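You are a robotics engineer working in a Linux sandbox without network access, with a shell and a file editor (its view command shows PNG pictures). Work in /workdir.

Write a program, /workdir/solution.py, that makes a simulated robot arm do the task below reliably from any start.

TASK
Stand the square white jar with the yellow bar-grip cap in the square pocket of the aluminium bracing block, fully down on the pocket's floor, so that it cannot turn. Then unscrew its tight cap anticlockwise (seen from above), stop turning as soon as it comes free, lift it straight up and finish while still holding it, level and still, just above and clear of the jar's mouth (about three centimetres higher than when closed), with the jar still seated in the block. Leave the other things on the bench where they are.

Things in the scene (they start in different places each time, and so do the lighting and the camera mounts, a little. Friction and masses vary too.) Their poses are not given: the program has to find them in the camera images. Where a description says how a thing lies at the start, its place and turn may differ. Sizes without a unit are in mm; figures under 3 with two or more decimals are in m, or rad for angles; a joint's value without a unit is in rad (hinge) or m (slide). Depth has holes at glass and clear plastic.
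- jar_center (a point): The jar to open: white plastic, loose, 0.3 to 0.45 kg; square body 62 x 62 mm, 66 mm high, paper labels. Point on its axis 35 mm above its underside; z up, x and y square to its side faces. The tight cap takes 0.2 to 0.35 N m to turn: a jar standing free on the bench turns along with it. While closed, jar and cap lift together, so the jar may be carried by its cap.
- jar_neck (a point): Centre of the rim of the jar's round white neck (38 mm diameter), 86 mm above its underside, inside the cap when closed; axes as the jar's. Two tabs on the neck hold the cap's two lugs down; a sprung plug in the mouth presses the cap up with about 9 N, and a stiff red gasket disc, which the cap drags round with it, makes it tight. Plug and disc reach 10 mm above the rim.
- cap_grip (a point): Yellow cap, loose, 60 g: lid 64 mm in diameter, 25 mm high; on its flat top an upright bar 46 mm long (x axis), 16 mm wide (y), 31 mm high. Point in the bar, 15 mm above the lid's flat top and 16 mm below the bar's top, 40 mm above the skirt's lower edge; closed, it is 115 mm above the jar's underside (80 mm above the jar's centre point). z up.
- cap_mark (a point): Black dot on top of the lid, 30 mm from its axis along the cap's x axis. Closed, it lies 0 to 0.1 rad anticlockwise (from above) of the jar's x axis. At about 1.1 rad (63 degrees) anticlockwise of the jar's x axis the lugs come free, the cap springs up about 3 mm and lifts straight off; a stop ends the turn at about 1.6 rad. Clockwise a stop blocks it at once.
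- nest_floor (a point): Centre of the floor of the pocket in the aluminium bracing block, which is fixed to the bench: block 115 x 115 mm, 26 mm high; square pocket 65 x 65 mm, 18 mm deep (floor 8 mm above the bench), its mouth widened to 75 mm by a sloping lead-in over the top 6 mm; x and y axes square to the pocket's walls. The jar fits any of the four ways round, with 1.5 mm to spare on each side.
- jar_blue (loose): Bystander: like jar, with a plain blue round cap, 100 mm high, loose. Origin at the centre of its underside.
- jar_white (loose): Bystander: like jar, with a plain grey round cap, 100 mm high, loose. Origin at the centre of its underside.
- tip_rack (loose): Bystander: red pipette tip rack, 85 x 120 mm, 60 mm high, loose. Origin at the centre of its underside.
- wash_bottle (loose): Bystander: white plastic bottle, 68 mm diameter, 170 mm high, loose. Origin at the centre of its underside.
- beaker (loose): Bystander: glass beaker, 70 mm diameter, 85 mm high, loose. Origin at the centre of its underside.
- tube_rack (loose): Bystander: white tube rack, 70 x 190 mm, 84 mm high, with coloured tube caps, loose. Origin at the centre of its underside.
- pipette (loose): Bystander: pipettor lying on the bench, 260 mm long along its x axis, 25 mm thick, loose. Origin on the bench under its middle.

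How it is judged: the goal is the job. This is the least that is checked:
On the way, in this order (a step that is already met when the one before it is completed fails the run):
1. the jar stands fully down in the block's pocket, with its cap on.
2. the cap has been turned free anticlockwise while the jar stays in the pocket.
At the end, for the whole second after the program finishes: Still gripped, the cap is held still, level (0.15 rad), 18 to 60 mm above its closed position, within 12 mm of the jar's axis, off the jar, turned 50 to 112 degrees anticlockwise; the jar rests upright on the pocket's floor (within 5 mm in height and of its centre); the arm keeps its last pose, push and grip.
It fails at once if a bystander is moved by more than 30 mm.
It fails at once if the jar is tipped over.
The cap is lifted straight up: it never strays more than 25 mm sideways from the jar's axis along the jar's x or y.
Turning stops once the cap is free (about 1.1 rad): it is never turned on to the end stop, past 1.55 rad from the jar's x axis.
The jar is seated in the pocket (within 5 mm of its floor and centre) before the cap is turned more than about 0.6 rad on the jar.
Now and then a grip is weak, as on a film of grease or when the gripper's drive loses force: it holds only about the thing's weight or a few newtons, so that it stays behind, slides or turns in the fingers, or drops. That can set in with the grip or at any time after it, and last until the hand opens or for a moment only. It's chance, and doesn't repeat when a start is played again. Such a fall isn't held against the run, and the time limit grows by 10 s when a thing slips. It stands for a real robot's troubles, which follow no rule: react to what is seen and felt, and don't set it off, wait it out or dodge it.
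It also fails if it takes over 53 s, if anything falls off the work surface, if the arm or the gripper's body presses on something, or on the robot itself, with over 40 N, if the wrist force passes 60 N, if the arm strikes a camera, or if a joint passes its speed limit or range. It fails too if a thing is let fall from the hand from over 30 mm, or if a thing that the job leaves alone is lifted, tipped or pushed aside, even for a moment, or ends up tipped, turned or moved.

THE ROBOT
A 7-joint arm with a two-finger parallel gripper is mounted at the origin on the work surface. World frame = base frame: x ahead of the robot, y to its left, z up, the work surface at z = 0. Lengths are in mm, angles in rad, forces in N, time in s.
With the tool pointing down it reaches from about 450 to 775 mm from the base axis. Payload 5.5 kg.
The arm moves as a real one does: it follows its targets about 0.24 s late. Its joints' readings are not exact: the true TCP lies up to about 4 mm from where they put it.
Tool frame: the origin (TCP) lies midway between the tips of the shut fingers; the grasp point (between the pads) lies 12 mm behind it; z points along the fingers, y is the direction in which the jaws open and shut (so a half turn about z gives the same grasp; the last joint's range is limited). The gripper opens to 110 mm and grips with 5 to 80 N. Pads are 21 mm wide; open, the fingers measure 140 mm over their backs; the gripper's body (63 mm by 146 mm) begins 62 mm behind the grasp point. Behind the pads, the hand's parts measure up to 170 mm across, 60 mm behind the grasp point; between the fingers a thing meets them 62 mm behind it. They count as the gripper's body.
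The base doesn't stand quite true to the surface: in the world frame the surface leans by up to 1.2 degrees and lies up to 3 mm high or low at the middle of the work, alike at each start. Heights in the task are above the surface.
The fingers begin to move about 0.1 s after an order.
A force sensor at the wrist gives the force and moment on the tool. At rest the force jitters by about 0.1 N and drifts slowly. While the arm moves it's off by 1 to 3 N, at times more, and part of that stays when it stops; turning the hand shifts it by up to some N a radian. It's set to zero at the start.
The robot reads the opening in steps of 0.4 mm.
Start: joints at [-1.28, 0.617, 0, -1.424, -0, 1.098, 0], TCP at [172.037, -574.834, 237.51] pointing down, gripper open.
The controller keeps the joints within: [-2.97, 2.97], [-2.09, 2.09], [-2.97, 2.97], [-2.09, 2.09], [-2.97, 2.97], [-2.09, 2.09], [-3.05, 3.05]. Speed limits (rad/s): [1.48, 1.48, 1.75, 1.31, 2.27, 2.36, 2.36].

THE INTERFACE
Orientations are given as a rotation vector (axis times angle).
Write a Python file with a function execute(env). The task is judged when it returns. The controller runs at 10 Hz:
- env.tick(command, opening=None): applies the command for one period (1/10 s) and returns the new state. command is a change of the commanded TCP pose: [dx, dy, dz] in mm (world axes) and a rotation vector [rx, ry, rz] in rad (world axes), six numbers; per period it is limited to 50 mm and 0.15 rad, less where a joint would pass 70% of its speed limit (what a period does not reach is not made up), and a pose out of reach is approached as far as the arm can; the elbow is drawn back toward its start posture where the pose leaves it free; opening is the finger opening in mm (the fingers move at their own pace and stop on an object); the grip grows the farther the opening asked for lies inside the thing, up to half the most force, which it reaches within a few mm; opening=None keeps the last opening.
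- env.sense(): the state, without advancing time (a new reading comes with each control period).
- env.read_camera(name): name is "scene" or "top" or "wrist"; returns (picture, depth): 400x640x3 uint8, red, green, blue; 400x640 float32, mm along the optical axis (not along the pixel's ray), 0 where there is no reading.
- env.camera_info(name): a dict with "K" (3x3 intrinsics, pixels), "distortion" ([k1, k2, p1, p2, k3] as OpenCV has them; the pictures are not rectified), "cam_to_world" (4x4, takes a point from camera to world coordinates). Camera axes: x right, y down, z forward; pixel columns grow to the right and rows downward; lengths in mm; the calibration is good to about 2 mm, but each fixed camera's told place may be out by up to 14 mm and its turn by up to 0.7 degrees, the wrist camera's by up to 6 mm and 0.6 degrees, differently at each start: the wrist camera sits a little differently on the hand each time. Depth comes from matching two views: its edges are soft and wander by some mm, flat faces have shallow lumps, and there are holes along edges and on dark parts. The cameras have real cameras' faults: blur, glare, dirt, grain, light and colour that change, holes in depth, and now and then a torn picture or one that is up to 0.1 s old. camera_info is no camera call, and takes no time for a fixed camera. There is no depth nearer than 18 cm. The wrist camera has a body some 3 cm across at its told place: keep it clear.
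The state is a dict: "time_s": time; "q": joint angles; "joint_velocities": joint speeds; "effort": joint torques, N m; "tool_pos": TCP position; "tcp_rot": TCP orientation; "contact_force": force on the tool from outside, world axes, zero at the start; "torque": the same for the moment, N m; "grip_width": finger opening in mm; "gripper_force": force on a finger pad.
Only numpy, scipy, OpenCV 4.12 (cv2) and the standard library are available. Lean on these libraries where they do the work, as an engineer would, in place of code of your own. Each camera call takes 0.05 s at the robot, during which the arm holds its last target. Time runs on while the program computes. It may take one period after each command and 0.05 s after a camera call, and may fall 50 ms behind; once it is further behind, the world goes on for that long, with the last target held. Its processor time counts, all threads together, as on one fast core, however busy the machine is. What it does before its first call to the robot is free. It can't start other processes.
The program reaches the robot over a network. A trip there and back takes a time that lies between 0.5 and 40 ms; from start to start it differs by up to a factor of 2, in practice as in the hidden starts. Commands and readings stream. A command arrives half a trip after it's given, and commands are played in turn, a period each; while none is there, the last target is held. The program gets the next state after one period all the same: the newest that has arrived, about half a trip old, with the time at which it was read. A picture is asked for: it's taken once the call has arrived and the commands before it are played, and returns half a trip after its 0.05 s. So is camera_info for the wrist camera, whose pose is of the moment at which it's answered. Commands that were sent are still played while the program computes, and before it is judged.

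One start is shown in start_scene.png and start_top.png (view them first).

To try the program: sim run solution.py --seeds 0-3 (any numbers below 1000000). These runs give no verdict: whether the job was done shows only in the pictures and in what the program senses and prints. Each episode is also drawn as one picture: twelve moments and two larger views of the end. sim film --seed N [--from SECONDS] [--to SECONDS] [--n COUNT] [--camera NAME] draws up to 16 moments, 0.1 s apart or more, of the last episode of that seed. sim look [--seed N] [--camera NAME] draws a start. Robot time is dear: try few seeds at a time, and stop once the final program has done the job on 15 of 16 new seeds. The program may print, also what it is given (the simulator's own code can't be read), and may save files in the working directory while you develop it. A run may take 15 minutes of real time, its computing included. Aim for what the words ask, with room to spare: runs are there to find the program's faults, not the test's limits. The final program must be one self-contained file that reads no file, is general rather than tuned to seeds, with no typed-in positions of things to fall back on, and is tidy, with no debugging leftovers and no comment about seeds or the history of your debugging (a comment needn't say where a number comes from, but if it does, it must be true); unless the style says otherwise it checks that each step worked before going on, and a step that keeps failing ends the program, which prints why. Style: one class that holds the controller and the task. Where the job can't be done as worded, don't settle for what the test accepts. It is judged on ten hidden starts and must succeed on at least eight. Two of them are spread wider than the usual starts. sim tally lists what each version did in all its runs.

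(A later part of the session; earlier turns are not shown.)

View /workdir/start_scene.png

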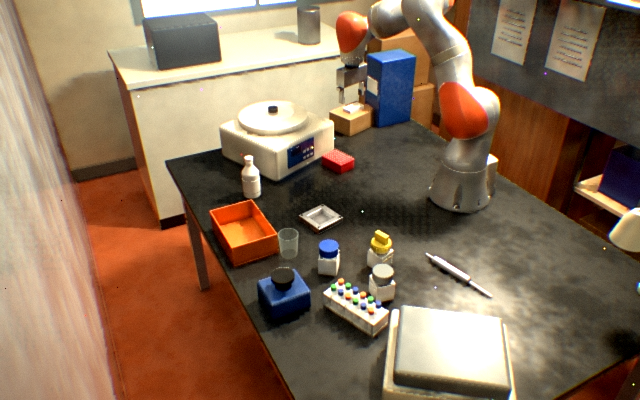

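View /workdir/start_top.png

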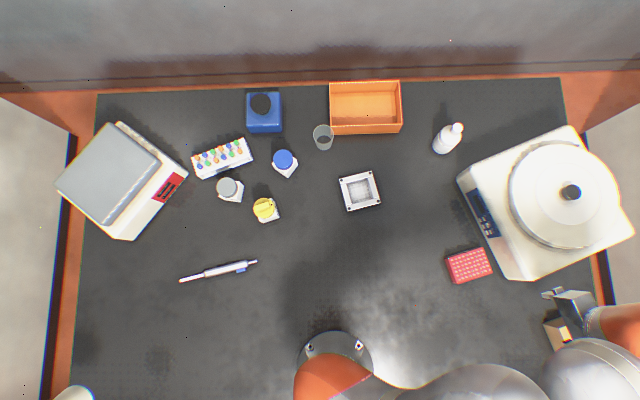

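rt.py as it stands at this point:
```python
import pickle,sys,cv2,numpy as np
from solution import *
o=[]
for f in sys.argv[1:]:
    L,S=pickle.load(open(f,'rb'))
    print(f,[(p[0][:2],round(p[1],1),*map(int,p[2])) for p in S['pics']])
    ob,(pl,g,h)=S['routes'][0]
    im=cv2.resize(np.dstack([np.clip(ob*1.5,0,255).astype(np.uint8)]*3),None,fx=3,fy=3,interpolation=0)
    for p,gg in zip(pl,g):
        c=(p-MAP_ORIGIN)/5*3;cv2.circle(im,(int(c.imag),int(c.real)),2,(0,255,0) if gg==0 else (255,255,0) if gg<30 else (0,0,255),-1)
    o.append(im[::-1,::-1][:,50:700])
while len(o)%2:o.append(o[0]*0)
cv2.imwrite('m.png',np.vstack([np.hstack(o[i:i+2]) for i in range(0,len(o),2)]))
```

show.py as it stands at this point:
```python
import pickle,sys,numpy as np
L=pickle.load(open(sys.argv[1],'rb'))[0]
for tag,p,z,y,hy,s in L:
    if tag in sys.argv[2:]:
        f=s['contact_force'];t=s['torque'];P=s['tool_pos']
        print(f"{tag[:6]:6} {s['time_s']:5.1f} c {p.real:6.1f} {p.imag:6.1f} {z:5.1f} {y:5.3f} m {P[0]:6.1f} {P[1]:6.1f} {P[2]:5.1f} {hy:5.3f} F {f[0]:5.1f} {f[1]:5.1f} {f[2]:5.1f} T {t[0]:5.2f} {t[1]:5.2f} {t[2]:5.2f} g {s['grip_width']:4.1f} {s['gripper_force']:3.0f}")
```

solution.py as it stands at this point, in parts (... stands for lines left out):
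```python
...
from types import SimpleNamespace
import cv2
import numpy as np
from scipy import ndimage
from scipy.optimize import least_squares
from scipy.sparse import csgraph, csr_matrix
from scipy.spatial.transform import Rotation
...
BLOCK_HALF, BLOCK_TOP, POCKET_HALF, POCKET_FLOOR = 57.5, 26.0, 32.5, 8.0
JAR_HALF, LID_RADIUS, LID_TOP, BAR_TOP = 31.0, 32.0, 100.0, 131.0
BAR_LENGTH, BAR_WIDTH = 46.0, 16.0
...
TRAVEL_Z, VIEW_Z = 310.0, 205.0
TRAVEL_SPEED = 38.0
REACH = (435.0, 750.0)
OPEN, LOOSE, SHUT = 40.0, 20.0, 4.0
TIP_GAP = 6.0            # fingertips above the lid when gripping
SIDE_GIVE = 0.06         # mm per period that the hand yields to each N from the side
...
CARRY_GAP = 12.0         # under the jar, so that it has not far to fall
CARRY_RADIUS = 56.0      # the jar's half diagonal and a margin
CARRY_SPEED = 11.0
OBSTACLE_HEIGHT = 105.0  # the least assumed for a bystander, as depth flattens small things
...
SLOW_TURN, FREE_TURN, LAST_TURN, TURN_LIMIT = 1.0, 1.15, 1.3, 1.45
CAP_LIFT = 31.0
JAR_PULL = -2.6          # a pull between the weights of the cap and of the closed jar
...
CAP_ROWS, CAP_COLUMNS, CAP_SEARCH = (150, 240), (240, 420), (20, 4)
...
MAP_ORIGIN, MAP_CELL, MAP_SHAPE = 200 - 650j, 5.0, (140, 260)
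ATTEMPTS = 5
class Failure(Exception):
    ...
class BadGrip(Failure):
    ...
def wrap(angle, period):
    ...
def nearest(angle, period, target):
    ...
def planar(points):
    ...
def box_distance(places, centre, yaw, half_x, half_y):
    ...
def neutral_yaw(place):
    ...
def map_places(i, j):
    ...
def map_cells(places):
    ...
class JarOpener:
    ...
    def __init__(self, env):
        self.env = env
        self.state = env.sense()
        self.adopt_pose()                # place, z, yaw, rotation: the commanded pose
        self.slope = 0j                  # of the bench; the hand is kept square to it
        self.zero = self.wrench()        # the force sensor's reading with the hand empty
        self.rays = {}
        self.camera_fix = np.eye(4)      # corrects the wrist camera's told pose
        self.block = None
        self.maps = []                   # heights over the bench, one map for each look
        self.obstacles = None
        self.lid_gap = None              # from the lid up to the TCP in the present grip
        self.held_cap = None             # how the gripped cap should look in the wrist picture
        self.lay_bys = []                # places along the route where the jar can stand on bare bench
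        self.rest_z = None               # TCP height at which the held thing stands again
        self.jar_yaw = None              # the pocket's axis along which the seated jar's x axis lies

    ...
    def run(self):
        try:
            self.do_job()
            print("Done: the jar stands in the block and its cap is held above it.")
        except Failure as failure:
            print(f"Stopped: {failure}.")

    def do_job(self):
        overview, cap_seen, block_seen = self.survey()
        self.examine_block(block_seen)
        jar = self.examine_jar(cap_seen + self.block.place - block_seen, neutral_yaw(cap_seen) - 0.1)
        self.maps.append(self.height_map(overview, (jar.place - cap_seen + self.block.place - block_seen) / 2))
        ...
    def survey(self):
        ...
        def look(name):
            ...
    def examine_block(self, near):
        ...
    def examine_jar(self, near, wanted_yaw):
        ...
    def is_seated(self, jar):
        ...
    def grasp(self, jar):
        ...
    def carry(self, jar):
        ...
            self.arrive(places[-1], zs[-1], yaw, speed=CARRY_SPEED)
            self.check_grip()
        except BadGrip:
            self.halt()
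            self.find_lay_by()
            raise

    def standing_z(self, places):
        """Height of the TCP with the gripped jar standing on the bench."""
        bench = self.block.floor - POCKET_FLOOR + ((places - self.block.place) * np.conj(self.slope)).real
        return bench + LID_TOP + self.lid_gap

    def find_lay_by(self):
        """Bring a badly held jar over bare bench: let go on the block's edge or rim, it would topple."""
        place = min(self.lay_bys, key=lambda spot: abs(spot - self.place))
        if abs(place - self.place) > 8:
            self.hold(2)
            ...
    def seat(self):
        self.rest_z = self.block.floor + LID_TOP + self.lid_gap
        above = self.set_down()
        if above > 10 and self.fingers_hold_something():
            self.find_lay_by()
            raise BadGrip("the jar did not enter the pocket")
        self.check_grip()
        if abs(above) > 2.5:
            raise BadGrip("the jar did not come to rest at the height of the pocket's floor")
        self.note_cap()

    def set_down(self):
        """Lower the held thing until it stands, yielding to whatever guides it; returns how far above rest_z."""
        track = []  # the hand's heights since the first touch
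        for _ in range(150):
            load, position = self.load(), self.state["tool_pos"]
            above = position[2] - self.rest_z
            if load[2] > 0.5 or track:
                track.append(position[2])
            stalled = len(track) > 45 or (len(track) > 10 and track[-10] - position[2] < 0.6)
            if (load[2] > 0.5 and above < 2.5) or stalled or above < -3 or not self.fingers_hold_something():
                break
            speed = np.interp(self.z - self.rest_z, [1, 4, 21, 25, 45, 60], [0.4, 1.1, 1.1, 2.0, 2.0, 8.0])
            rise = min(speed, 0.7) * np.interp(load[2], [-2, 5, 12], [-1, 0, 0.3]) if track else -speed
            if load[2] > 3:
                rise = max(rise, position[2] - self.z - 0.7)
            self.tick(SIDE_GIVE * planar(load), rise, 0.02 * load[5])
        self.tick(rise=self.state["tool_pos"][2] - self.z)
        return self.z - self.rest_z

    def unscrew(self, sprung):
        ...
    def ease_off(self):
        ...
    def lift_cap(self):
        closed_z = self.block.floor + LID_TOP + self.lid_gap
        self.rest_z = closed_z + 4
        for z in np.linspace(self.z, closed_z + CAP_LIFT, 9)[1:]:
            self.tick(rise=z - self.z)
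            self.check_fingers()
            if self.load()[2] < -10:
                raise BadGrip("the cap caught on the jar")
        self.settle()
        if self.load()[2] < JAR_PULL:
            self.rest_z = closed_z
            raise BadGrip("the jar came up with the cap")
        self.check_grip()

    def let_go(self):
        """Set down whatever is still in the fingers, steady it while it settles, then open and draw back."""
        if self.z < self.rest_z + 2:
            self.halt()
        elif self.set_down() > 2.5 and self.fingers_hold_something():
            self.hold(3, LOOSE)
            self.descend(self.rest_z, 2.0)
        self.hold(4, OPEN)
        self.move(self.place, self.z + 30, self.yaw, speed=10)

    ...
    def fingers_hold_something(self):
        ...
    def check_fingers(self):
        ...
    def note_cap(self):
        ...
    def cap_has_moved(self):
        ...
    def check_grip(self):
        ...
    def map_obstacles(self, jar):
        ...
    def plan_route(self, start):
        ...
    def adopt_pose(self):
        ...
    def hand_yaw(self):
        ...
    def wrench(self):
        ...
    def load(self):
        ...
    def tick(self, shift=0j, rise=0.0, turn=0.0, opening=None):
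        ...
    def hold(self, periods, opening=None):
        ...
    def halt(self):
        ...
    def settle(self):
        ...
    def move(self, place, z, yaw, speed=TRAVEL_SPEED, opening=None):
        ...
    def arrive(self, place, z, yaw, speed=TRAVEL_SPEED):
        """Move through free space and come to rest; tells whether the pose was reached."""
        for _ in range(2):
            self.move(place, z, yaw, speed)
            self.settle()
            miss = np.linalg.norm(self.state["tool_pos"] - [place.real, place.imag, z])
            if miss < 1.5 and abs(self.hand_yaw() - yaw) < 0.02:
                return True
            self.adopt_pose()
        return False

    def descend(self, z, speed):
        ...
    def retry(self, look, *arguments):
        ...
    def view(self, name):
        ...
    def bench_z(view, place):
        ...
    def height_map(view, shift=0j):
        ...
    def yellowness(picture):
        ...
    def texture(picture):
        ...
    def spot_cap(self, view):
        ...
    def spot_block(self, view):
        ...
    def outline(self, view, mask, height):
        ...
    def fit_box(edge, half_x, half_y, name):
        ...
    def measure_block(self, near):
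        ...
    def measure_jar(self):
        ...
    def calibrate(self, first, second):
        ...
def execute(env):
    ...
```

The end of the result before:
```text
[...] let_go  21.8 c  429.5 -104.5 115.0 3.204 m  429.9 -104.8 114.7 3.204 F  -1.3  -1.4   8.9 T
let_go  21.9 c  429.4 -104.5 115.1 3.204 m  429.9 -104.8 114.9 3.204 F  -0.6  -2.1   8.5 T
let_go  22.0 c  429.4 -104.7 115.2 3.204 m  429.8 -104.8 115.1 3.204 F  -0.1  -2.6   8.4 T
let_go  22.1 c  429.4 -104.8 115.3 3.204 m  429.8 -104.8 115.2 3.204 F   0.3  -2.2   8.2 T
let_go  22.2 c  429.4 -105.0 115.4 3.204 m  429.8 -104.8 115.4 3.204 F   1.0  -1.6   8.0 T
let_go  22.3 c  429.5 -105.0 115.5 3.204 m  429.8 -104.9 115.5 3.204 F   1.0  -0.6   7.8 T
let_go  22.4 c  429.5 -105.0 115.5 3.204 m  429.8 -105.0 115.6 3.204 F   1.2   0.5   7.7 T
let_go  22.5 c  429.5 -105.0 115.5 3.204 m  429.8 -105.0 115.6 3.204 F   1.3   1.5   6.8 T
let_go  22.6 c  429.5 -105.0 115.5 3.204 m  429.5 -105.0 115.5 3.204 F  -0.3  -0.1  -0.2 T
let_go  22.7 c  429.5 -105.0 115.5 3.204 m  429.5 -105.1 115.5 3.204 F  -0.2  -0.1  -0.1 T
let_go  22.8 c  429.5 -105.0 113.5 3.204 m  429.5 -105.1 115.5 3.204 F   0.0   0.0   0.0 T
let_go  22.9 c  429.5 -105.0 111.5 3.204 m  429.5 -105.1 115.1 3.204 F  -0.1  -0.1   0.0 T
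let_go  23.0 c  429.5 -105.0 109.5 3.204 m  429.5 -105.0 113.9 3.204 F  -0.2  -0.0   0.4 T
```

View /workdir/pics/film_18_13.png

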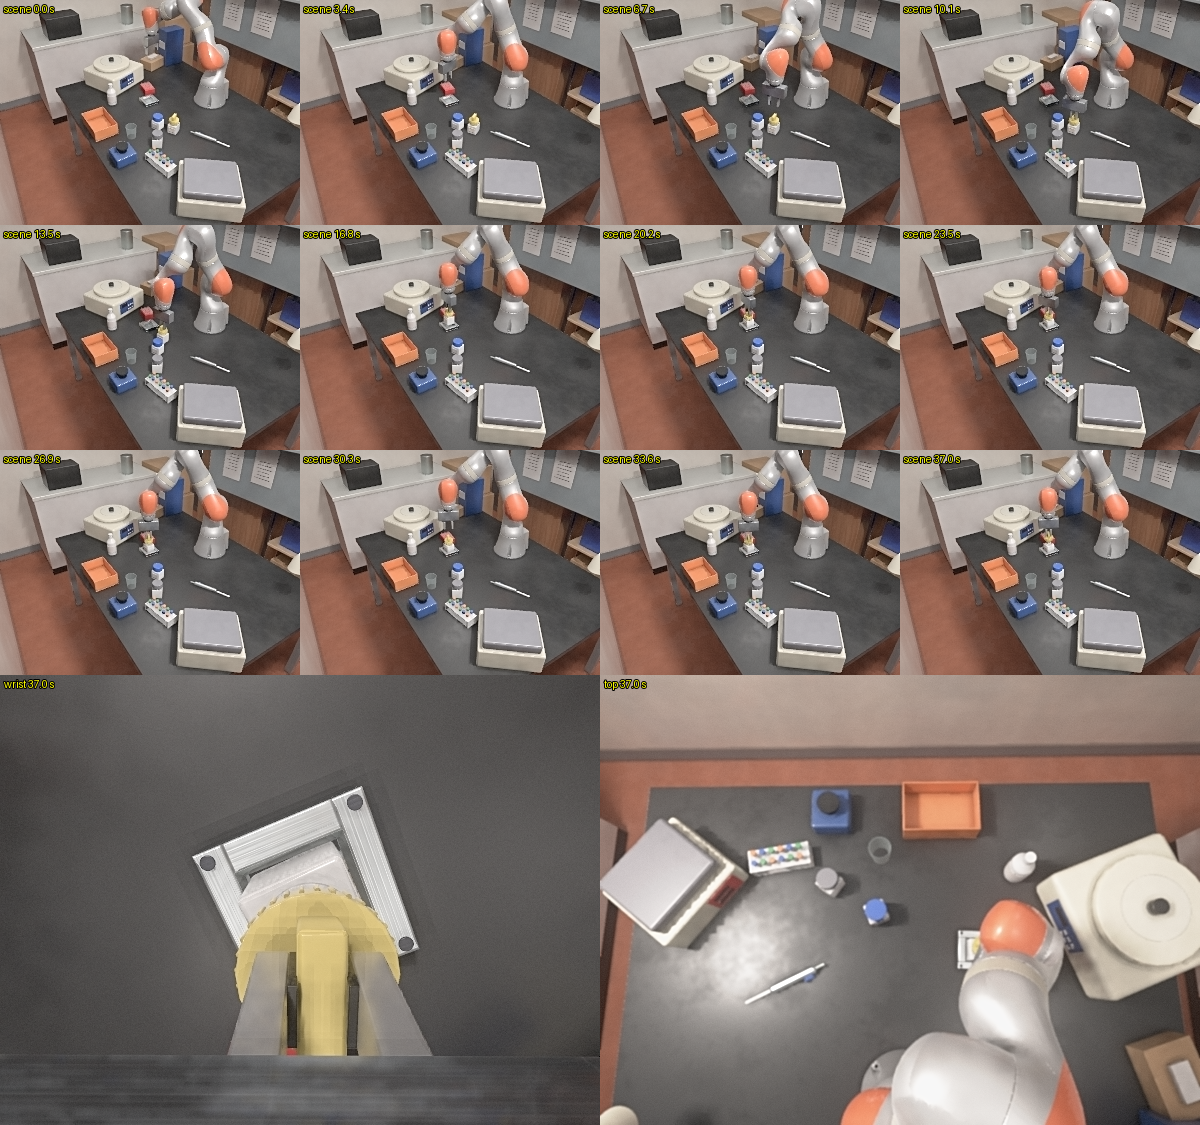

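```bash
cd /workdir; cat > ed.py <<'E'
s=open('solution.py').read()
def rep(a,b):
    global s
    assert s.count(a)==1,(s.count(a),a);s=s.replace(a,b)
rep("""        self.hold(4, OPEN)
""","""        if not self.fingers_hold_something():  # the shut fingers may be standing on the bar
            self.tick(rise=10.0)
            self.hold(2)
        self.hold(4, OPEN)
""")
rep("""        self.tick(rise=self.state["tool_pos"][2] - self.z)
        return self.z""","""        self.tick(rise=self.state["tool_pos"][2] - self.z + (0 if self.fingers_hold_something() else 4))
        return self.z""")
rep("""        self.settle()
        if self.load()[2] < JAR_PULL:
""","""        if abs(self.place - self.block.place) > 4:  # a cap that was dropped is picked up off centre
            self.hold(2)
            self.move(self.block.place, self.z, self.yaw, speed=2)
        self.settle()
        if self.load()[2] < JAR_PULL:
""")
rep("""            print("Done: the jar stands in the block and its cap is held above it.")
        except Failure as failure:
            print(f"Stopped: {failure}.")
""","""        except Failure as failure:
            print(f"Stopped: {failure}.")
        else:
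            position = self.state["tool_pos"]
            print(f"Done: the cap is turned {wrap(self.hand_yaw() - self.jar_yaw, np.pi):.2f} rad from the pocket's "
                  f"axis, lifted {position[2] - self.closed_z():.0f} mm and "
                  f"{abs(planar(position) - self.block.place):.0f} mm off centre.")
""")
rep("self.rest_z = self.block.floor + LID_TOP + self.lid_gap","self.rest_z = self.closed_z()")
rep("closed_z = self.block.floor + LID_TOP + self.lid_gap","closed_z = self.closed_z()")
rep('''    def standing_z(self, places):
        """Height of the TCP with the gripped jar standing on the bench."""
        bench = self.block.floor - POCKET_FLOOR + ((places - self.block.place) * np.conj(self.slope)).real
        return bench + LID_TOP + self.lid_gap
''','''    def closed_z(self):
        """The TCP's z with the gripped jar closed and standing in the pocket."""
        return self.block.floor + LID_TOP + self.lid_gap

    def standing_z(self, places):
        """The TCP's z with the gripped jar standing on the bench."""
        return self.closed_z() - POCKET_FLOOR + ((places - self.block.place) * np.conj(self.slope)).real
''')
rep("# TCP height at which the held thing stands again","# the TCP's z at which the held thing would stand again")
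open('solution.py','w').write(s)
E
python3 ed.py; sed -n 1,440p solution.py; awk 'length>120' solution.py
```

```text
"""Stand the yellow-capped jar in the bracing block, unscrew its cap and hold it above the jar.

Lengths are in mm, angles in rad, forces in N, speeds per control period.
A "place" is a point on the bench, written as the complex number x + iy.
A "height" is measured from the bench, a "z" in the robot's frame.
"""
from types import SimpleNamespace

import cv2
import numpy as np
from scipy import ndimage
from scipy.optimize import least_squares
from scipy.sparse import csgraph, csr_matrix
from scipy.spatial.transform import Rotation

# Sizes of the things
BLOCK_HALF, BLOCK_TOP, POCKET_HALF, POCKET_FLOOR = 57.5, 26.0, 32.5, 8.0
JAR_HALF, LID_RADIUS, LID_TOP, BAR_TOP = 31.0, 32.0, 100.0, 131.0
BAR_LENGTH, BAR_WIDTH = 46.0, 16.0

# The hand
TRAVEL_Z, VIEW_Z = 310.0, 205.0
TRAVEL_SPEED = 38.0
REACH = (435.0, 750.0)
OPEN, LOOSE, SHUT = 40.0, 20.0, 4.0
TIP_GAP = 6.0            # fingertips above the lid when gripping
SIDE_GIVE = 0.06         # mm per period that the hand yields to each N from the side

# Carrying
CARRY_GAP = 12.0         # under the jar, so that it has not far to fall
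CARRY_RADIUS = 56.0      # the jar's half diagonal and a margin
CARRY_SPEED = 11.0
OBSTACLE_HEIGHT = 105.0  # the least assumed for a bystander, as depth flattens small things

# The cap; turns are counted from the pocket's axis, on which the jar has some play
SLOW_TURN, FREE_TURN, LAST_TURN, TURN_LIMIT = 1.0, 1.15, 1.3, 1.45
CAP_LIFT = 31.0
JAR_PULL = -2.6          # a pull between the weights of the cap and of the closed jar

# The part of the wrist picture that shows the near edge of the held cap, and how far round it to search
CAP_ROWS, CAP_COLUMNS, CAP_SEARCH = (150, 240), (240, 420), (20, 4)

# The map of the bench
MAP_ORIGIN, MAP_CELL, MAP_SHAPE = 200 - 650j, 5.0, (140, 260)

ATTEMPTS = 5


class Failure(Exception):
    """A step did not work."""


class BadGrip(Failure):
    """A step did not work, but may after letting go and gripping afresh."""


def wrap(angle, period):
    return (angle + period / 2) % period - period / 2


def nearest(angle, period, target):
    """The angle, give or take whole periods, that lies nearest to the target."""
    return target + wrap(angle - target, period)


def planar(points):
    return points[..., 0] + 1j * points[..., 1]


def box_distance(places, centre, yaw, half_x, half_y):
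    """How far places lie outside a rectangle; negative inside it."""
    local = (places - centre) * np.exp(-1j * yaw)
    return np.maximum(abs(local.real) - half_x, abs(local.imag) - half_y)


def neutral_yaw(place):
    """Heading of the hand over a place with the last joint in the middle of its range."""
    return np.angle(place) + np.pi


def map_places(i, j):
    return MAP_ORIGIN + MAP_CELL * (i + 1j * j)


def map_cells(places):
    cells = (places - MAP_ORIGIN) / MAP_CELL
    return (np.clip(np.rint(cells.real).astype(int), 0, MAP_SHAPE[0] - 1),
            np.clip(np.rint(cells.imag).astype(int), 0, MAP_SHAPE[1] - 1))


class JarOpener:
    """The arm's controller, its vision and the task."""

    def __init__(self, env):
        self.env = env
        self.state = env.sense()
        self.adopt_pose()                # place, z, yaw, rotation: the commanded pose
        self.slope = 0j                  # of the bench; the hand is kept square to it
        self.zero = self.wrench()        # the force sensor's reading with the hand empty
        self.rays = {}
        self.camera_fix = np.eye(4)      # corrects the wrist camera's told pose
        self.block = None
        self.maps = []                   # heights over the bench, one map for each look
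        self.obstacles = None
        self.lid_gap = None              # from the lid up to the TCP in the present grip
        self.held_cap = None             # how the gripped cap should look in the wrist picture
        self.lay_bys = []                # places along the route where the jar can stand on bare bench
        self.rest_z = None               # the TCP's z at which the held thing would stand again
        self.jar_yaw = None              # the pocket's axis along which the seated jar's x axis lies

    # ------------------------------------------------------------------ task

    def run(self):
        try:
            self.do_job()
        except Failure as failure:
            print(f"Stopped: {failure}.")
        else:
            position = self.state["tool_pos"]
            print(f"Done: the cap is turned {wrap(self.hand_yaw() - self.jar_yaw, np.pi):.2f} rad from the pocket's "
                  f"axis, lifted {position[2] - self.closed_z():.0f} mm and "
                  f"{abs(planar(position) - self.block.place):.0f} mm off centre.")

    def do_job(self):
        overview, cap_seen, block_seen = self.survey()
        self.examine_block(block_seen)
        jar = self.examine_jar(cap_seen + self.block.place - block_seen, neutral_yaw(cap_seen) - 0.1)
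        self.maps.append(self.height_map(overview, (jar.place - cap_seen + self.block.place - block_seen) / 2))
        self.maps.append(self.height_map(jar.view))
        self.map_obstacles(jar)
        for _ in range(ATTEMPTS):
            try:
                self.grasp(jar)
                if not self.is_seated(jar):
                    self.carry(jar)
                    self.seat()
                self.unscrew(sprung=self.jar_yaw is not None and jar.base > POCKET_FLOOR + 2.8)
                self.lift_cap()
                return
            except BadGrip as trouble:
                print(f"At {self.state['time_s']:.1f} s {trouble}; gripping afresh.")
                self.let_go()
                jar = self.examine_jar(self.place, self.yaw)
        raise Failure(f"the job failed with {ATTEMPTS} grips")

    def survey(self):
        """Find the cap and the block roughly with one of the fixed cameras."""
        def look(name):
            view = self.view(name)
            return view, self.spot_cap(view), self.spot_block(view)

        try:
            return self.retry(look, "top")
        except Failure:
            return self.retry(look, "scene")

    def examine_block(self, near):
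        """Measure the block from both sides, which also calibrates the wrist camera."""
        yaw = neutral_yaw(near)
        self.move(self.place, TRAVEL_Z, self.yaw)
        self.move(near * np.exp(-0.2j), TRAVEL_Z, yaw - 1.2, opening=OPEN)
        self.arrive(near, VIEW_Z, yaw - 1.2)
        first = self.retry(self.measure_block, near)
        self.arrive(first.place, VIEW_Z, yaw + 1.0)
        second = self.retry(self.measure_block, first.place)
        self.calibrate(first, second)
        self.maps += [self.height_map(look.view, self.block.place - look.place) for look in (first, second)]

    def examine_jar(self, near, wanted_yaw):
        """Look at the jar, line the hand up above its bar and measure it from there."""
        self.arrive(near, VIEW_Z, self.yaw)
        jar = self.retry(self.measure_jar)
        yaw = nearest(jar.yaw, np.pi, wanted_yaw)
        if abs(jar.place - self.place) > 15 or abs(yaw - self.yaw) > 0.3:
            self.arrive(jar.place, VIEW_Z, yaw)
            jar = self.retry(self.measure_jar)
        jar.yaw = nearest(jar.yaw, np.pi, yaw)
        return jar

    def is_seated(self, jar):
        if self.jar_yaw is None:
            return abs(jar.place - self.block.place) < 6 and jar.base < POCKET_FLOOR + 3
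        if abs(jar.place - self.block.place) > 15:
            raise Failure("the cap has fallen off the jar")
        return True

    def grasp(self, jar):
        if not self.arrive(jar.place, jar.lid_z + TIP_GAP + 8, jar.yaw):
            raise Failure("the jar is out of reach")
        self.zero = self.wrench()
        if self.descend(jar.lid_z + TIP_GAP, 1.2):
            self.tick(rise=3.0)
        self.tick()
        self.zero = self.wrench()
        self.lid_gap, self.rest_z = self.z - jar.lid_z, self.z
        self.hold(5, SHUT)
        self.check_fingers()
        self.note_cap()

    def carry(self, jar):
        """Carry the jar low over the bench to just above the pocket, squared up with it."""
        places, grounds, heights = self.plan_route(jar.place)
        heights = np.maximum(heights, jar.base + CARRY_GAP - abs(places - jar.place))
        zs = self.standing_z(places) + heights
        self.lay_bys += list(places[grounds == 0]) + ([jar.place] if jar.base < 4 else [])
        wrist = np.clip(self.yaw - neutral_yaw(jar.place), -1.3, 0.2)
        yaw = nearest(self.block.yaw + jar.twist, np.pi / 2, neutral_yaw(self.block.place) + wrist)

        self.move(self.place, self.z + CARRY_GAP, self.yaw, speed=4)
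        self.hold(3)
        self.check_grip()
        if self.load()[2] > -2.0:
            raise BadGrip("the jar stayed behind")
        self.move(self.place, zs[0], self.yaw, speed=CARRY_SPEED)

        along = np.r_[0, np.cumsum(np.hypot(abs(np.diff(places)), np.diff(zs)) + 1e-6)]
        periods = int(max(along[-1] / CARRY_SPEED, abs(yaw - self.yaw) / 0.09)) + 1
        shares = np.cumsum(np.convolve(np.ones(periods) / periods, np.ones(4) / 4))
        start_yaw, loads = self.yaw, [self.load()]
        try:
            for count, share in enumerate(shares, 1):
                self.tick(np.interp(share * along[-1], along, places) - self.place,
                          np.interp(share * along[-1], along, zs) - self.z,
                          start_yaw + share * (yaw - start_yaw) - self.yaw)
                change = self.load() - np.median(loads[-8:], axis=0)
                loads.append(self.load())
                if np.linalg.norm(change[:3]) > 15:
                    raise BadGrip("the jar ran into something")
                self.check_fingers()
                if count % 5 == 0 or change[2] > 2.5 or np.hypot(*change[3:5]) > 0.2:
                    self.check_grip()
            self.arrive(places[-1], zs[-1], yaw, speed=CARRY_SPEED)
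            self.check_grip()
        except BadGrip:
            self.halt()
            self.find_lay_by()
            raise

    def closed_z(self):
        """The TCP's z with the gripped jar closed and standing in the pocket."""
        return self.block.floor + LID_TOP + self.lid_gap

    def standing_z(self, places):
        """The TCP's z with the gripped jar standing on the bench."""
        return self.closed_z() - POCKET_FLOOR + ((places - self.block.place) * np.conj(self.slope)).real

    def find_lay_by(self):
        """Bring a badly held jar over bare bench: let go on the block's edge or rim, it would topple."""
        place = min(self.lay_bys, key=lambda spot: abs(spot - self.place))
        if abs(place - self.place) > 8:
            self.hold(2)
            if self.fingers_hold_something() and self.load()[2] > JAR_PULL:  # it rests on something
                self.hold(3, LOOSE)
                self.hold(3, SHUT)
            self.move(self.place, self.z + BLOCK_TOP, self.yaw, speed=7)
            self.hold(3)
            if not self.fingers_hold_something() or self.load()[2] > JAR_PULL:
                self.rest_z = self.z
                return
            self.arrive(place, self.z, self.yaw, speed=CARRY_SPEED)
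        self.rest_z = self.standing_z(self.place)

    def seat(self):
        self.rest_z = self.closed_z()
        above = self.set_down()
        if above > 10 and self.fingers_hold_something():
            self.find_lay_by()
            raise BadGrip("the jar did not enter the pocket")
        self.check_grip()
        if abs(above) > 2.5:
            raise BadGrip("the jar did not come to rest at the height of the pocket's floor")
        self.note_cap()

    def set_down(self):
        """Lower the held thing until it stands, yielding to whatever guides it; returns how far above rest_z."""
        track = []  # the hand's heights since the first touch
        for _ in range(150):
            load, position = self.load(), self.state["tool_pos"]
            above = position[2] - self.rest_z
            if load[2] > 0.5 or track:
                track.append(position[2])
            stalled = len(track) > 45 or (len(track) > 10 and track[-10] - position[2] < 0.6)
            if (load[2] > 0.5 and above < 2.5) or stalled or above < -3 or not self.fingers_hold_something():
                break
            speed = np.interp(self.z - self.rest_z, [1, 4, 21, 25, 45, 60], [0.4, 1.1, 1.1, 2.0, 2.0, 8.0])
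            rise = min(speed, 0.7) * np.interp(load[2], [-2, 5, 12], [-1, 0, 0.3]) if track else -speed
            if load[2] > 3:
                rise = max(rise, position[2] - self.z - 0.7)
            self.tick(SIDE_GIVE * planar(load), rise, 0.02 * load[5])
        self.tick(rise=self.state["tool_pos"][2] - self.z + (0 if self.fingers_hold_something() else 4))
        return self.z - self.rest_z

    def unscrew(self, sprung):
        """Turn the cap until its spring is felt, unless it has sprung up already, and ease it off the jar."""
        if self.jar_yaw is None:
            self.jar_yaw = nearest(self.block.yaw, np.pi / 2, self.yaw - 0.05)
        origin = nearest(self.jar_yaw, np.pi, self.yaw - 0.7)
        if sprung and self.ease_off():
            return
        for least, most in ((FREE_TURN, LAST_TURN), (LAST_TURN, TURN_LIMIT)):
            while self.yaw - origin < most and not (self.hand_yaw() - origin > least and self.load()[2] > 4.5):
                load = self.load()
                if np.linalg.norm(load[:3]) > 30 or abs(load[5]) > 0.9:
                    raise BadGrip("the cap resists too much")
                self.tick(SIDE_GIVE * planar(load), np.clip(0.008 * load[2], -0.1, 0.1),
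                          0.05 if self.yaw - origin < SLOW_TURN else 0.02)
                self.check_fingers()
            self.hold(2)
            self.check_grip()
            self.note_cap()
            if self.ease_off():
                return
        raise Failure("the cap does not come free")

    def ease_off(self):
        """Raise the cap off the gasket; if the jar hangs on, lower it again and return False.

        The gasket grips the cap while it is wound up, so the hand gives way to that torque when it feels a pull.
        """
        start_z, start_yaw, hanging = self.z, self.yaw, 0
        while hanging < 5:
            self.check_fingers()
            load = self.load()
            if load[2] > JAR_PULL:
                if self.state["tool_pos"][2] > start_z + 7:
                    return True
                self.tick(SIDE_GIVE * planar(load), 0.8)
            elif load[5] < -0.1 and self.yaw > start_yaw - 0.08:
                self.tick(turn=-0.015)
            else:
                hanging += 1
                self.tick()
        self.descend(start_z, 0.5)
        return False

    def lift_cap(self):
        closed_z = self.closed_z()
        self.rest_z = closed_z + 4
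        for z in np.linspace(self.z, closed_z + CAP_LIFT, 9)[1:]:
            self.tick(rise=z - self.z)
            self.check_fingers()
            if self.load()[2] < -10:
                raise BadGrip("the cap caught on the jar")
        if abs(self.place - self.block.place) > 4:  # a cap that was dropped is picked up off centre
            self.hold(2)
            self.move(self.block.place, self.z, self.yaw, speed=2)
        self.settle()
        if self.load()[2] < JAR_PULL:
            self.rest_z = closed_z
            raise BadGrip("the jar came up with the cap")
        self.check_grip()

    def let_go(self):
        """Set down whatever is still in the fingers, steady it while it settles, then open and draw back."""
        if self.z < self.rest_z + 2:
            self.halt()
        elif self.set_down() > 2.5 and self.fingers_hold_something():
            self.hold(3, LOOSE)
            self.descend(self.rest_z, 2.0)
        if not self.fingers_hold_something():  # the shut fingers may be standing on the bar
            self.tick(rise=10.0)
            self.hold(2)
        self.hold(4, OPEN)
        self.move(self.place, self.z + 30, self.yaw, speed=10)

    # ------------------------------------------------------------------ grip

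    def fingers_hold_something(self):
        return self.state["grip_width"] > BAR_WIDTH - 5

    def check_fingers(self):
        if not self.fingers_hold_something():
            raise BadGrip("the bar left the fingers")
        if self.state["grip_width"] > BAR_WIDTH + 2.5:
            raise BadGrip("the bar turned in the fingers")
        if self.state["gripper_force"] < 28:
            raise BadGrip("the fingers lost their force")

    def note_cap(self):
        """Remember how the gripped cap lies in the wrist picture."""
        pictures = [self.env.read_camera("wrist")[0] for _ in range(3)]
        window = np.s_[slice(*CAP_ROWS), slice(*CAP_COLUMNS)]
        picture = np.uint8(np.median([picture[window] for picture in pictures], axis=0))
        yellow = self.yellowness(picture)
        mask = np.uint8(yellow > max(30, np.percentile(yellow, 90) / 2))
        for operation, size in ((cv2.MORPH_OPEN, 5), (cv2.MORPH_CLOSE, 21), (cv2.MORPH_ERODE, 3)):
            mask = cv2.morphologyEx(mask, operation, np.ones((size, size)))
        if mask.sum() < 1000:
            raise BadGrip("the cap is not seen between the fingers")
        self.held_cap = [self.texture(picture)], mask

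    def cap_has_moved(self):
        """Whether the cap has left its noted place in the picture; a pixel is about 1.7 mm of sliding."""
        (top, bottom), (left, right), (rows, columns) = CAP_ROWS, CAP_COLUMNS, CAP_SEARCH
        picture = self.env.read_camera("wrist")[0][top - rows:bottom + rows, left - columns:right + columns]
        texture, (patterns, mask) = self.texture(picture), self.held_cap
        scores = [cv2.matchTemplate(texture, pattern, cv2.TM_CCOEFF_NORMED, mask=mask) for pattern in patterns[-2:]]
        _, score, _, (_, row) = cv2.minMaxLoc(np.nan_to_num(np.max(scores, axis=0), posinf=0, neginf=0))
        if row == rows and 0.4 < score < 0.7:  # same place, other light
            patterns.append(texture[rows:-rows, columns:-columns])
        return score < 0.2 or abs(row - rows) > 3

    def check_grip(self):
        """The cap must lie in the fingers as it was gripped; a second picture rules out a torn one."""
        self.check_fingers()
        if self.cap_has_moved() and self.cap_has_moved():
            raise BadGrip("the cap slid in the fingers")

    # ------------------------------------------------------------------ route

    def map_obstacles(self, jar):
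        """Map all that stands on the bench but the jar and the block. What has no depth may be glass."""
        seen = np.fmin.reduce(self.maps)
        places = map_places(*np.indices(MAP_SHAPE))
        others = ((box_distance(places, jar.place, jar.yaw, JAR_HALF, JAR_HALF) > 16)
                  & (box_distance(places, self.block.place, self.block.yaw, BLOCK_HALF, BLOCK_HALF) > 14))
        blind = ndimage.binary_dilation(ndimage.binary_opening(np.isnan(seen) & others, np.ones((4, 4))), iterations=3)
        solid = ndimage.binary_opening((seen > 12) & others, np.ones((2, 2)))
        self.obstacles = np.where(blind | solid, np.fmax(seen + 10, OBSTACLE_HEIGHT), 0)

    def plan_route(self, start):
        """Find a way to the pocket that passes round the bystanders, or else over them.

        Returns its places, the height of what lies under the jar there, and the height to carry it at.
        """
        goal = self.block.place
        room = MAP_CELL * ndimage.distance_transform_edt(self.obstacles == 0)
        grid = map_places(*np.indices(MAP_SHAPE))
        toll = (np.interp(room, CARRY_RADIUS + np.array([0, 3, 25]), [25, 4, 1])
                + abs(abs(grid) - np.clip(abs(grid), *REACH))).ravel()
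        nodes = np.arange(grid.size).reshape(MAP_SHAPE)
        grid = grid.ravel()
        tails = np.tile(nodes[1:-1, 1:-1].ravel(), 4)
        heads = tails + np.repeat([1, MAP_SHAPE[1] - 1, MAP_SHAPE[1], MAP_SHAPE[1] + 1], len(tails) // 4)
        costs = abs(grid[heads] - grid[tails]) * (toll[heads] + toll[tails])
        _, onward = csgraph.dijkstra(csr_matrix((costs, (tails, heads)), (grid.size, grid.size)), directed=False,
                                     indices=nodes[map_cells(goal)], return_predecessors=True)
        path = [nodes[map_cells(start)]]
        while onward[path[-1]] >= 0:
            path.append(onward[path[-1]])
```

```bash
cd /workdir; sim run solution.py --seeds 100-107
```

```text
seed 100: ran (29.46 s)
  peaks (forces smoothed over 0.04 s; joint_speed as a share of its limit): {'wrist_N': 8.89, 'joint_speed': 0.61}
  printed:
    Done: the cap is turned 1.19 rad from the pocket's axis, lifted 31 mm and 0 mm off centre.
seed 101: ran (29.82 s)
  peaks (forces smoothed over 0.04 s; joint_speed as a share of its limit): {'wrist_N': 9.17, 'joint_speed': 0.54}
  printed:
    Done: the cap is turned 1.19 rad from the pocket's axis, lifted 31 mm and 1 mm off centre.
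seed 102: ran (32.06 s)
  peaks (forces smoothed over 0.04 s; joint_speed as a share of its limit): {'wrist_N': 8.63, 'joint_speed': 0.55}
  printed:
    At 11.3 s the fingers lost their force; gripping afresh.
    Done: the cap is turned 1.17 rad from the pocket's axis, lifted 31 mm and 1 mm off centre.
seed 103: ran (32.39 s)
  peaks (forces smoothed over 0.04 s; joint_speed as a share of its limit): {'wrist_N': 8.34, 'joint_speed': 0.55}
  printed:
    At 11.7 s the fingers lost their force; gripping afresh.
    Done: the cap is turned 1.20 rad from the pocket's axis, lifted 31 mm and 0 mm off centre.
seed 104: ran (26.62 s)
  peaks (forces smoothed over 0.04 s; joint_speed as a share of its limit): {'wrist_N': 8.4, 'joint_speed': 0.55}
  printed:
    Done: the cap is turned 1.19 rad from the pocket's axis, lifted 31 mm and 0 mm off centre.
seed 105: ran (47.3 s)
  peaks (forces smoothed over 0.04 s; joint_speed as a share of its limit): {'wrist_N': 8.45, 'joint_speed': 0.53}
  printed:
    At 23.6 s the cap slid in the fingers; gripping afresh.
    At 28.7 s the fingers lost their force; gripping afresh.
    At 33.5 s the fingers lost their force; gripping afresh.
    At 38.3 s the fingers lost their force; gripping afresh.
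    Done: the cap is turned 1.16 rad from the pocket's axis, lifted 31 mm and 1 mm off centre.
seed 106: ran (30.89 s)
  peaks (forces smoothed over 0.04 s; joint_speed as a share of its limit): {'wrist_N': 8.47, 'joint_speed': 0.54}
  printed:
    Done: the cap is turned 1.20 rad from the pocket's axis, lifted 31 mm and 0 mm off centre.
seed 107: ran (27.62 s)
  peaks (forces smoothed over 0.04 s; joint_speed as a share of its limit): {'wrist_N': 8.94, 'joint_speed': 0.54}
  printed:
    Done: the cap is turned 1.22 rad from the pocket's axis, lifted 31 mm and 1 mm off centre.
seed 100 drawn, picture: /workdir/pics/film_26_100.png
seed 101 drawn, picture: /workdir/pics/film_26_101.png
seed 102 drawn, picture: /workdir/pics/film_26_102.png
seed 103 drawn, picture: /workdir/pics/film_26_103.png
seed 104 drawn, picture: /workdir/pics/film_26_104.png
seed 105 drawn, picture: /workdir/pics/film_26_105.png
seed 106 drawn, picture: /workdir/pics/film_26_106.png
seed 107 drawn, picture: /workdir/pics/film_26_107.png
8 run
```

```bash
cd /workdir; sim film --seed 105 --from 21.5 --to 44 --n 16 --camera wrist; cat > ends.py <<'E'
import sys,cv2,numpy as np
I=[cv2.resize(cv2.imread(f)[675:],(760,285),interpolation=cv2.INTER_AREA) for f in sys.argv[1:]]
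cv2.imwrite('m.png',np.vstack([np.hstack(I[i:i+2]) for i in range(0,len(I),2)]))
E
python3 ends.py pics/film_26_10?.png; cp $(ls -t pics/part*105.png|head -1) m2.png
```

View /workdir/m.png

View /workdir/m2.png

```text
picture: /workdir/pics/part_2_105.png
```

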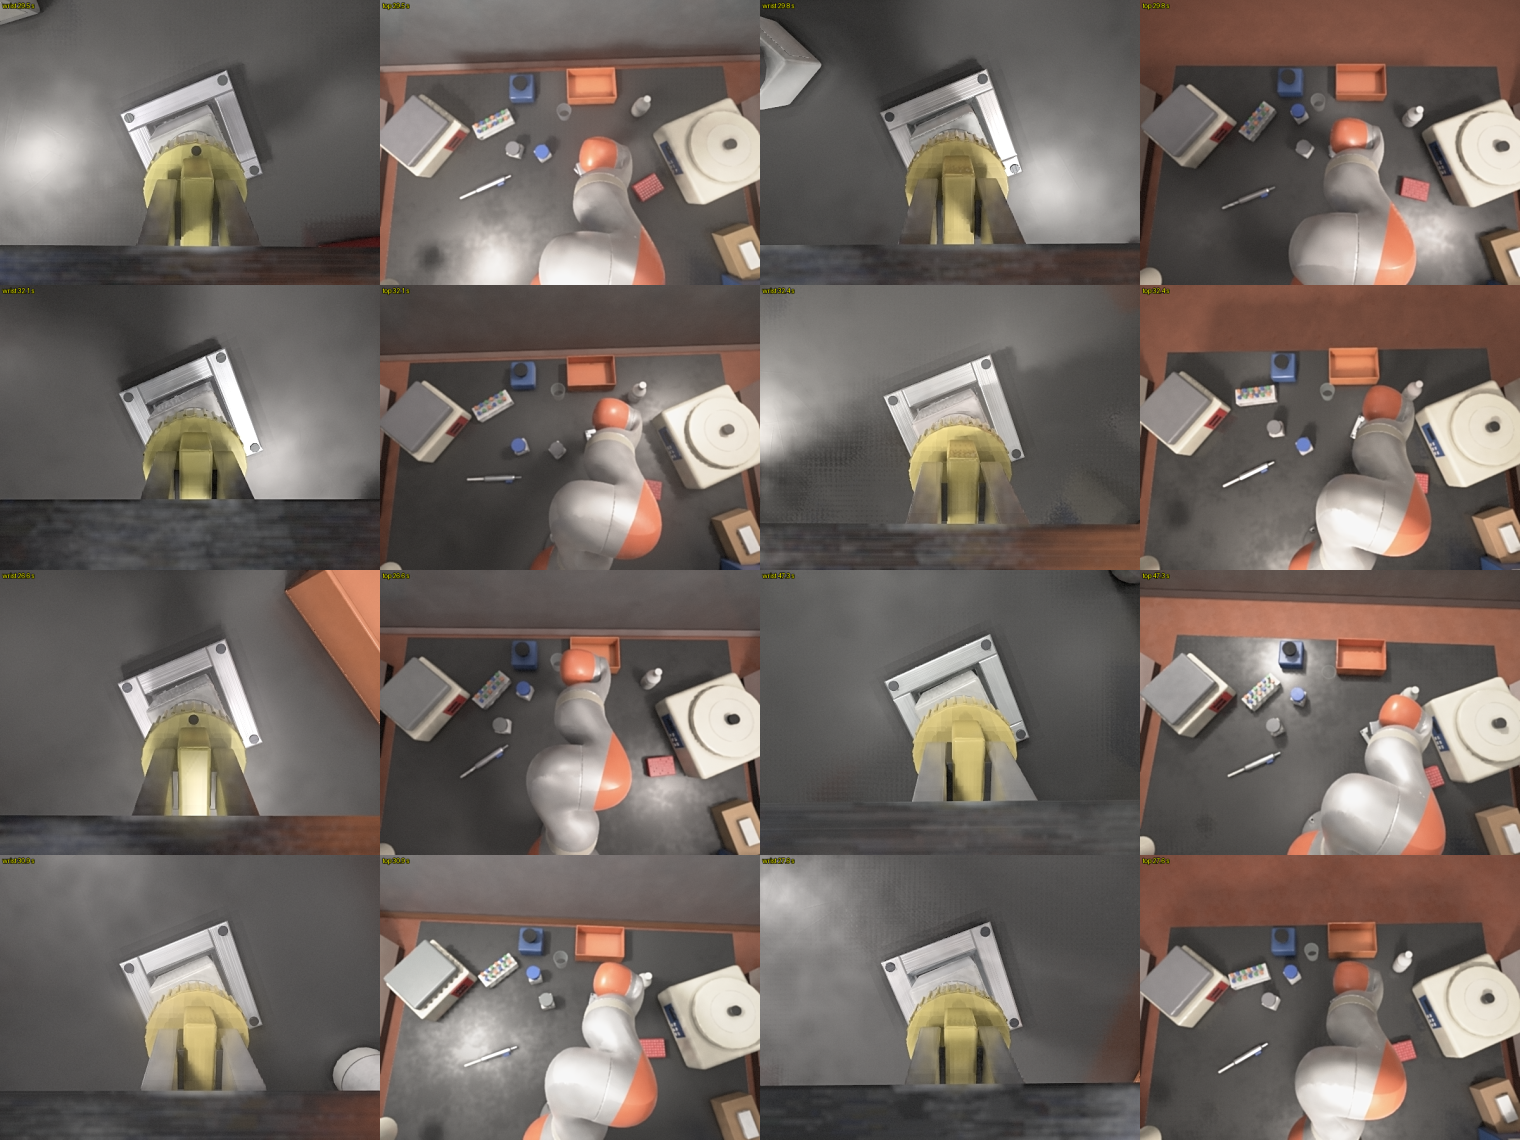

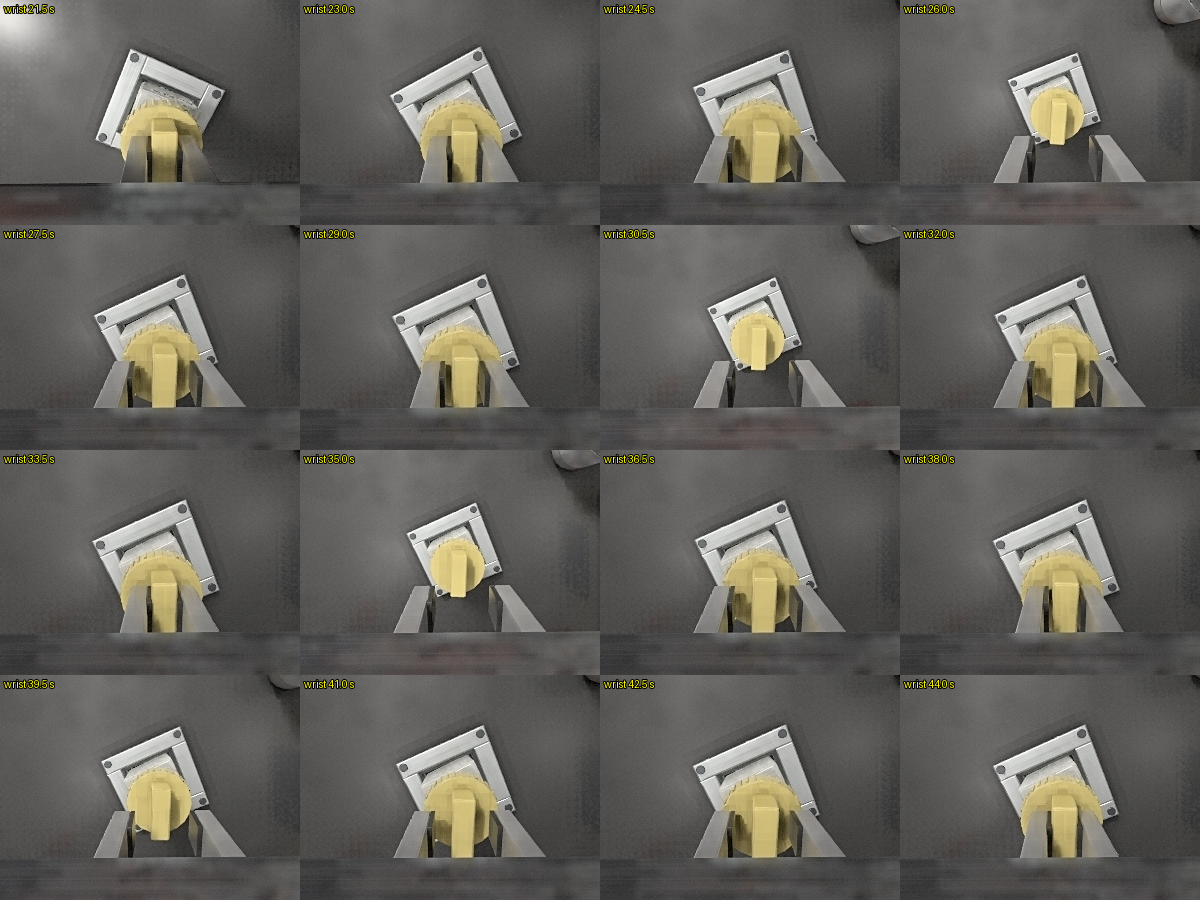

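```bash
cd /workdir; cat solution.py dbg.py > run.py; sim run run.py --seeds 105; f=$(ls -t data/r*.pkl|head -1); python3 rt.py $f; python3 show.py $f grasp let_go | awk '$NF>0 || $(NF-1)<39' | cut -c1-13,85-
```

```text
seed 105: ran (32.91 s)
  peaks (forces smoothed over 0.04 s; joint_speed as a share of its limit): {'wrist_N': 8.45, 'joint_speed': 0.53}
  printed:
    examine_block 0.0-5.5 465.9-214.0j fix [-6.   2.4  0.7] slope 0.0092+0.0068j
    grasp 9.4-12.3 528.0+14.8j base 0.5 twist 0.085 gap 6.0 F [-0.2  0.1  0.8]
    carry 12.3-17.2 maxh 38 Fz -4.1
    seat 17.2-20.2 off -0.1-0.1j dz 0.5 maxF [2.2 1.3 8.2]
    unscrew 20.2-23.6 turn 1.202 off -0.4-0.8j Fz 6.5 maxF [1.5 4.8 7.  1.1 0.3 0.4] minFz -2.4 maxturn 1.202
    At 23.6 s the cap slid in the fingers; gripping afresh.
    grasp 25.8-28.7 466.4-214.0j base 11.3 twist 0.015 gap 6.0 F [ 0.6 -1.2  0.6]
    unscrew 28.7-30.2 turn 1.152 off 0.8-0.3j Fz -0.7 maxF [0.7 1.2 1.1 0.3 0.1 0. ] minFz -1.1 maxturn 1.152
    lift_cap 30.2-31.5 Fz -0.9 min -1.5 shift 7 minscore 43 last (0, 64)
    Done: the cap is turned 1.15 rad from the pocket's axis, lifted 31 mm and 1 mm off centre.
    /workdir/data/r46591.pkl
seed 105 drawn, picture: /workdir/pics/film_27_105.png
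1 run
data/r46591.pkl [('ca', 13.2, 0, 95), ('ca', 13.9, 0, 93), ('ca', 14.5, 0, 89), ('ca', 15.1, 0, 83), ('ca', 15.7, 0, 76), ('ca', 16.2, 0, 63), ('ca', 17.2, 0, 90), ('se', 20.2, 0, 85), ('un', 23.6, 6, 43), ('un', 23.6, 7, 43), ('li', 31.5, 0, 64)]
grasp   12.0 -0.1 T  0.00 -0.01 -0.00 g 28.6   0
grasp   12.1  0.4 T  0.03  0.04  0.01 g 15.8  40
grasp   12.2  0.7 T  0.02  0.06  0.01 g 15.8  40
grasp   12.3  0.8 T  0.01  0.05  0.01 g 15.8  40
let_go  23.9  6.7 T  0.06 -0.02 -0.30 g 15.8  40
let_go  24.0  6.5 T  0.11  0.01 -0.28 g 15.8  40
let_go  24.1 -0.5 T  0.00 -0.01  0.02 g 27.4   0
let_go  24.2 -0.0 T -0.00 -0.01  0.03 g 38.4   0
grasp   28.4 -0.0 T  0.01 -0.00 -0.00 g 28.6   0
grasp   28.5  0.4 T -0.25 -0.10 -0.03 g 15.8  40
grasp   28.6  0.6 T -0.26 -0.10 -0.03 g 15.8  40
grasp   28.7  0.6 T -0.26 -0.11 -0.04 g 15.8  40
```

```bash
cd /workdir; cat > ed.py <<'E'
s=open('solution.py').read()
def rep(a,b):
    global s
    assert s.count(a)==1,(s.count(a),a);s=s.replace(a,b)
rep("""            self.hold(2)
            self.check_grip()
            self.note_cap()
""","""            self.hold(2)
            self.note_cap()
""")
rep("""        self.hold(5, SHUT)
        self.check_fingers()
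""","""        self.hold(5, SHUT)
        if self.fingers_hold_something() and self.state["gripper_force"] < FIRM_GRIP:
            print(f"At {self.state['time_s']:.1f} s the grip is weak; opening and closing again.")
            self.hold(4, OPEN)
            self.hold(5, SHUT)
        self.check_fingers()
""")
rep('["gripper_force"] < 28','["gripper_force"] < FIRM_GRIP')
rep("TIP_GAP = 6.0 ","FIRM_GRIP = 28.0         # a sound grip gives 40\nTIP_GAP = 6.0 ")
rep("ATTEMPTS = 5","ATTEMPTS = 6")
open('solution.py','w').write(s)
E
python3 ed.py; sim run solution.py --seeds 200-207 | grep -v drawn
```

```text
seed 200: ran (29.49 s)
  peaks (forces smoothed over 0.04 s; joint_speed as a share of its limit): {'wrist_N': 8.85, 'joint_speed': 0.54}
  printed:
    Done: the cap is turned 1.18 rad from the pocket's axis, lifted 31 mm and 1 mm off centre.
seed 201: ran (30.39 s)
  peaks (forces smoothed over 0.04 s; joint_speed as a share of its limit): {'wrist_N': 8.72, 'joint_speed': 0.55}
  printed:
    Done: the cap is turned 1.16 rad from the pocket's axis, lifted 31 mm and 1 mm off centre.
seed 202: ran (27.98 s)
  peaks (forces smoothed over 0.04 s; joint_speed as a share of its limit): {'wrist_N': 8.62, 'joint_speed': 0.55}
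  printed:
    Done: the cap is turned 1.21 rad from the pocket's axis, lifted 31 mm and 1 mm off centre.
seed 203: ran (26.05 s)
  peaks (forces smoothed over 0.04 s; joint_speed as a share of its limit): {'wrist_N': 9.0, 'joint_speed': 0.55}
  printed:
    Done: the cap is turned 1.17 rad from the pocket's axis, lifted 31 mm and 1 mm off centre.
seed 204: ran (37.13 s)
  peaks (forces smoothed over 0.04 s; joint_speed as a share of its limit): {'wrist_N': 8.77, 'joint_speed': 0.54}
  printed:
    At 24.2 s the cap slid in the fingers; gripping afresh.
    Done: the cap is turned 1.19 rad from the pocket's axis, lifted 31 mm and 1 mm off centre.
seed 205: ran (26.28 s)
  peaks (forces smoothed over 0.04 s; joint_speed as a share of its limit): {'wrist_N': 8.82, 'joint_speed': 0.55}
  printed:
    Done: the cap is turned 1.22 rad from the pocket's axis, lifted 31 mm and 0 mm off centre.
seed 206: ran (30.88 s)
  peaks (forces smoothed over 0.04 s; joint_speed as a share of its limit): {'wrist_N': 8.25, 'joint_speed': 0.55}
  printed:
    Done: the cap is turned 1.19 rad from the pocket's axis, lifted 31 mm and 1 mm off centre.
seed 207: ran (27.27 s)
  peaks (forces smoothed over 0.04 s; joint_speed as a share of its limit): {'wrist_N': 8.47, 'joint_speed': 0.54}
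  printed:
    Done: the cap is turned 1.20 rad from the pocket's axis, lifted 31 mm and 1 mm off centre.
8 run
```

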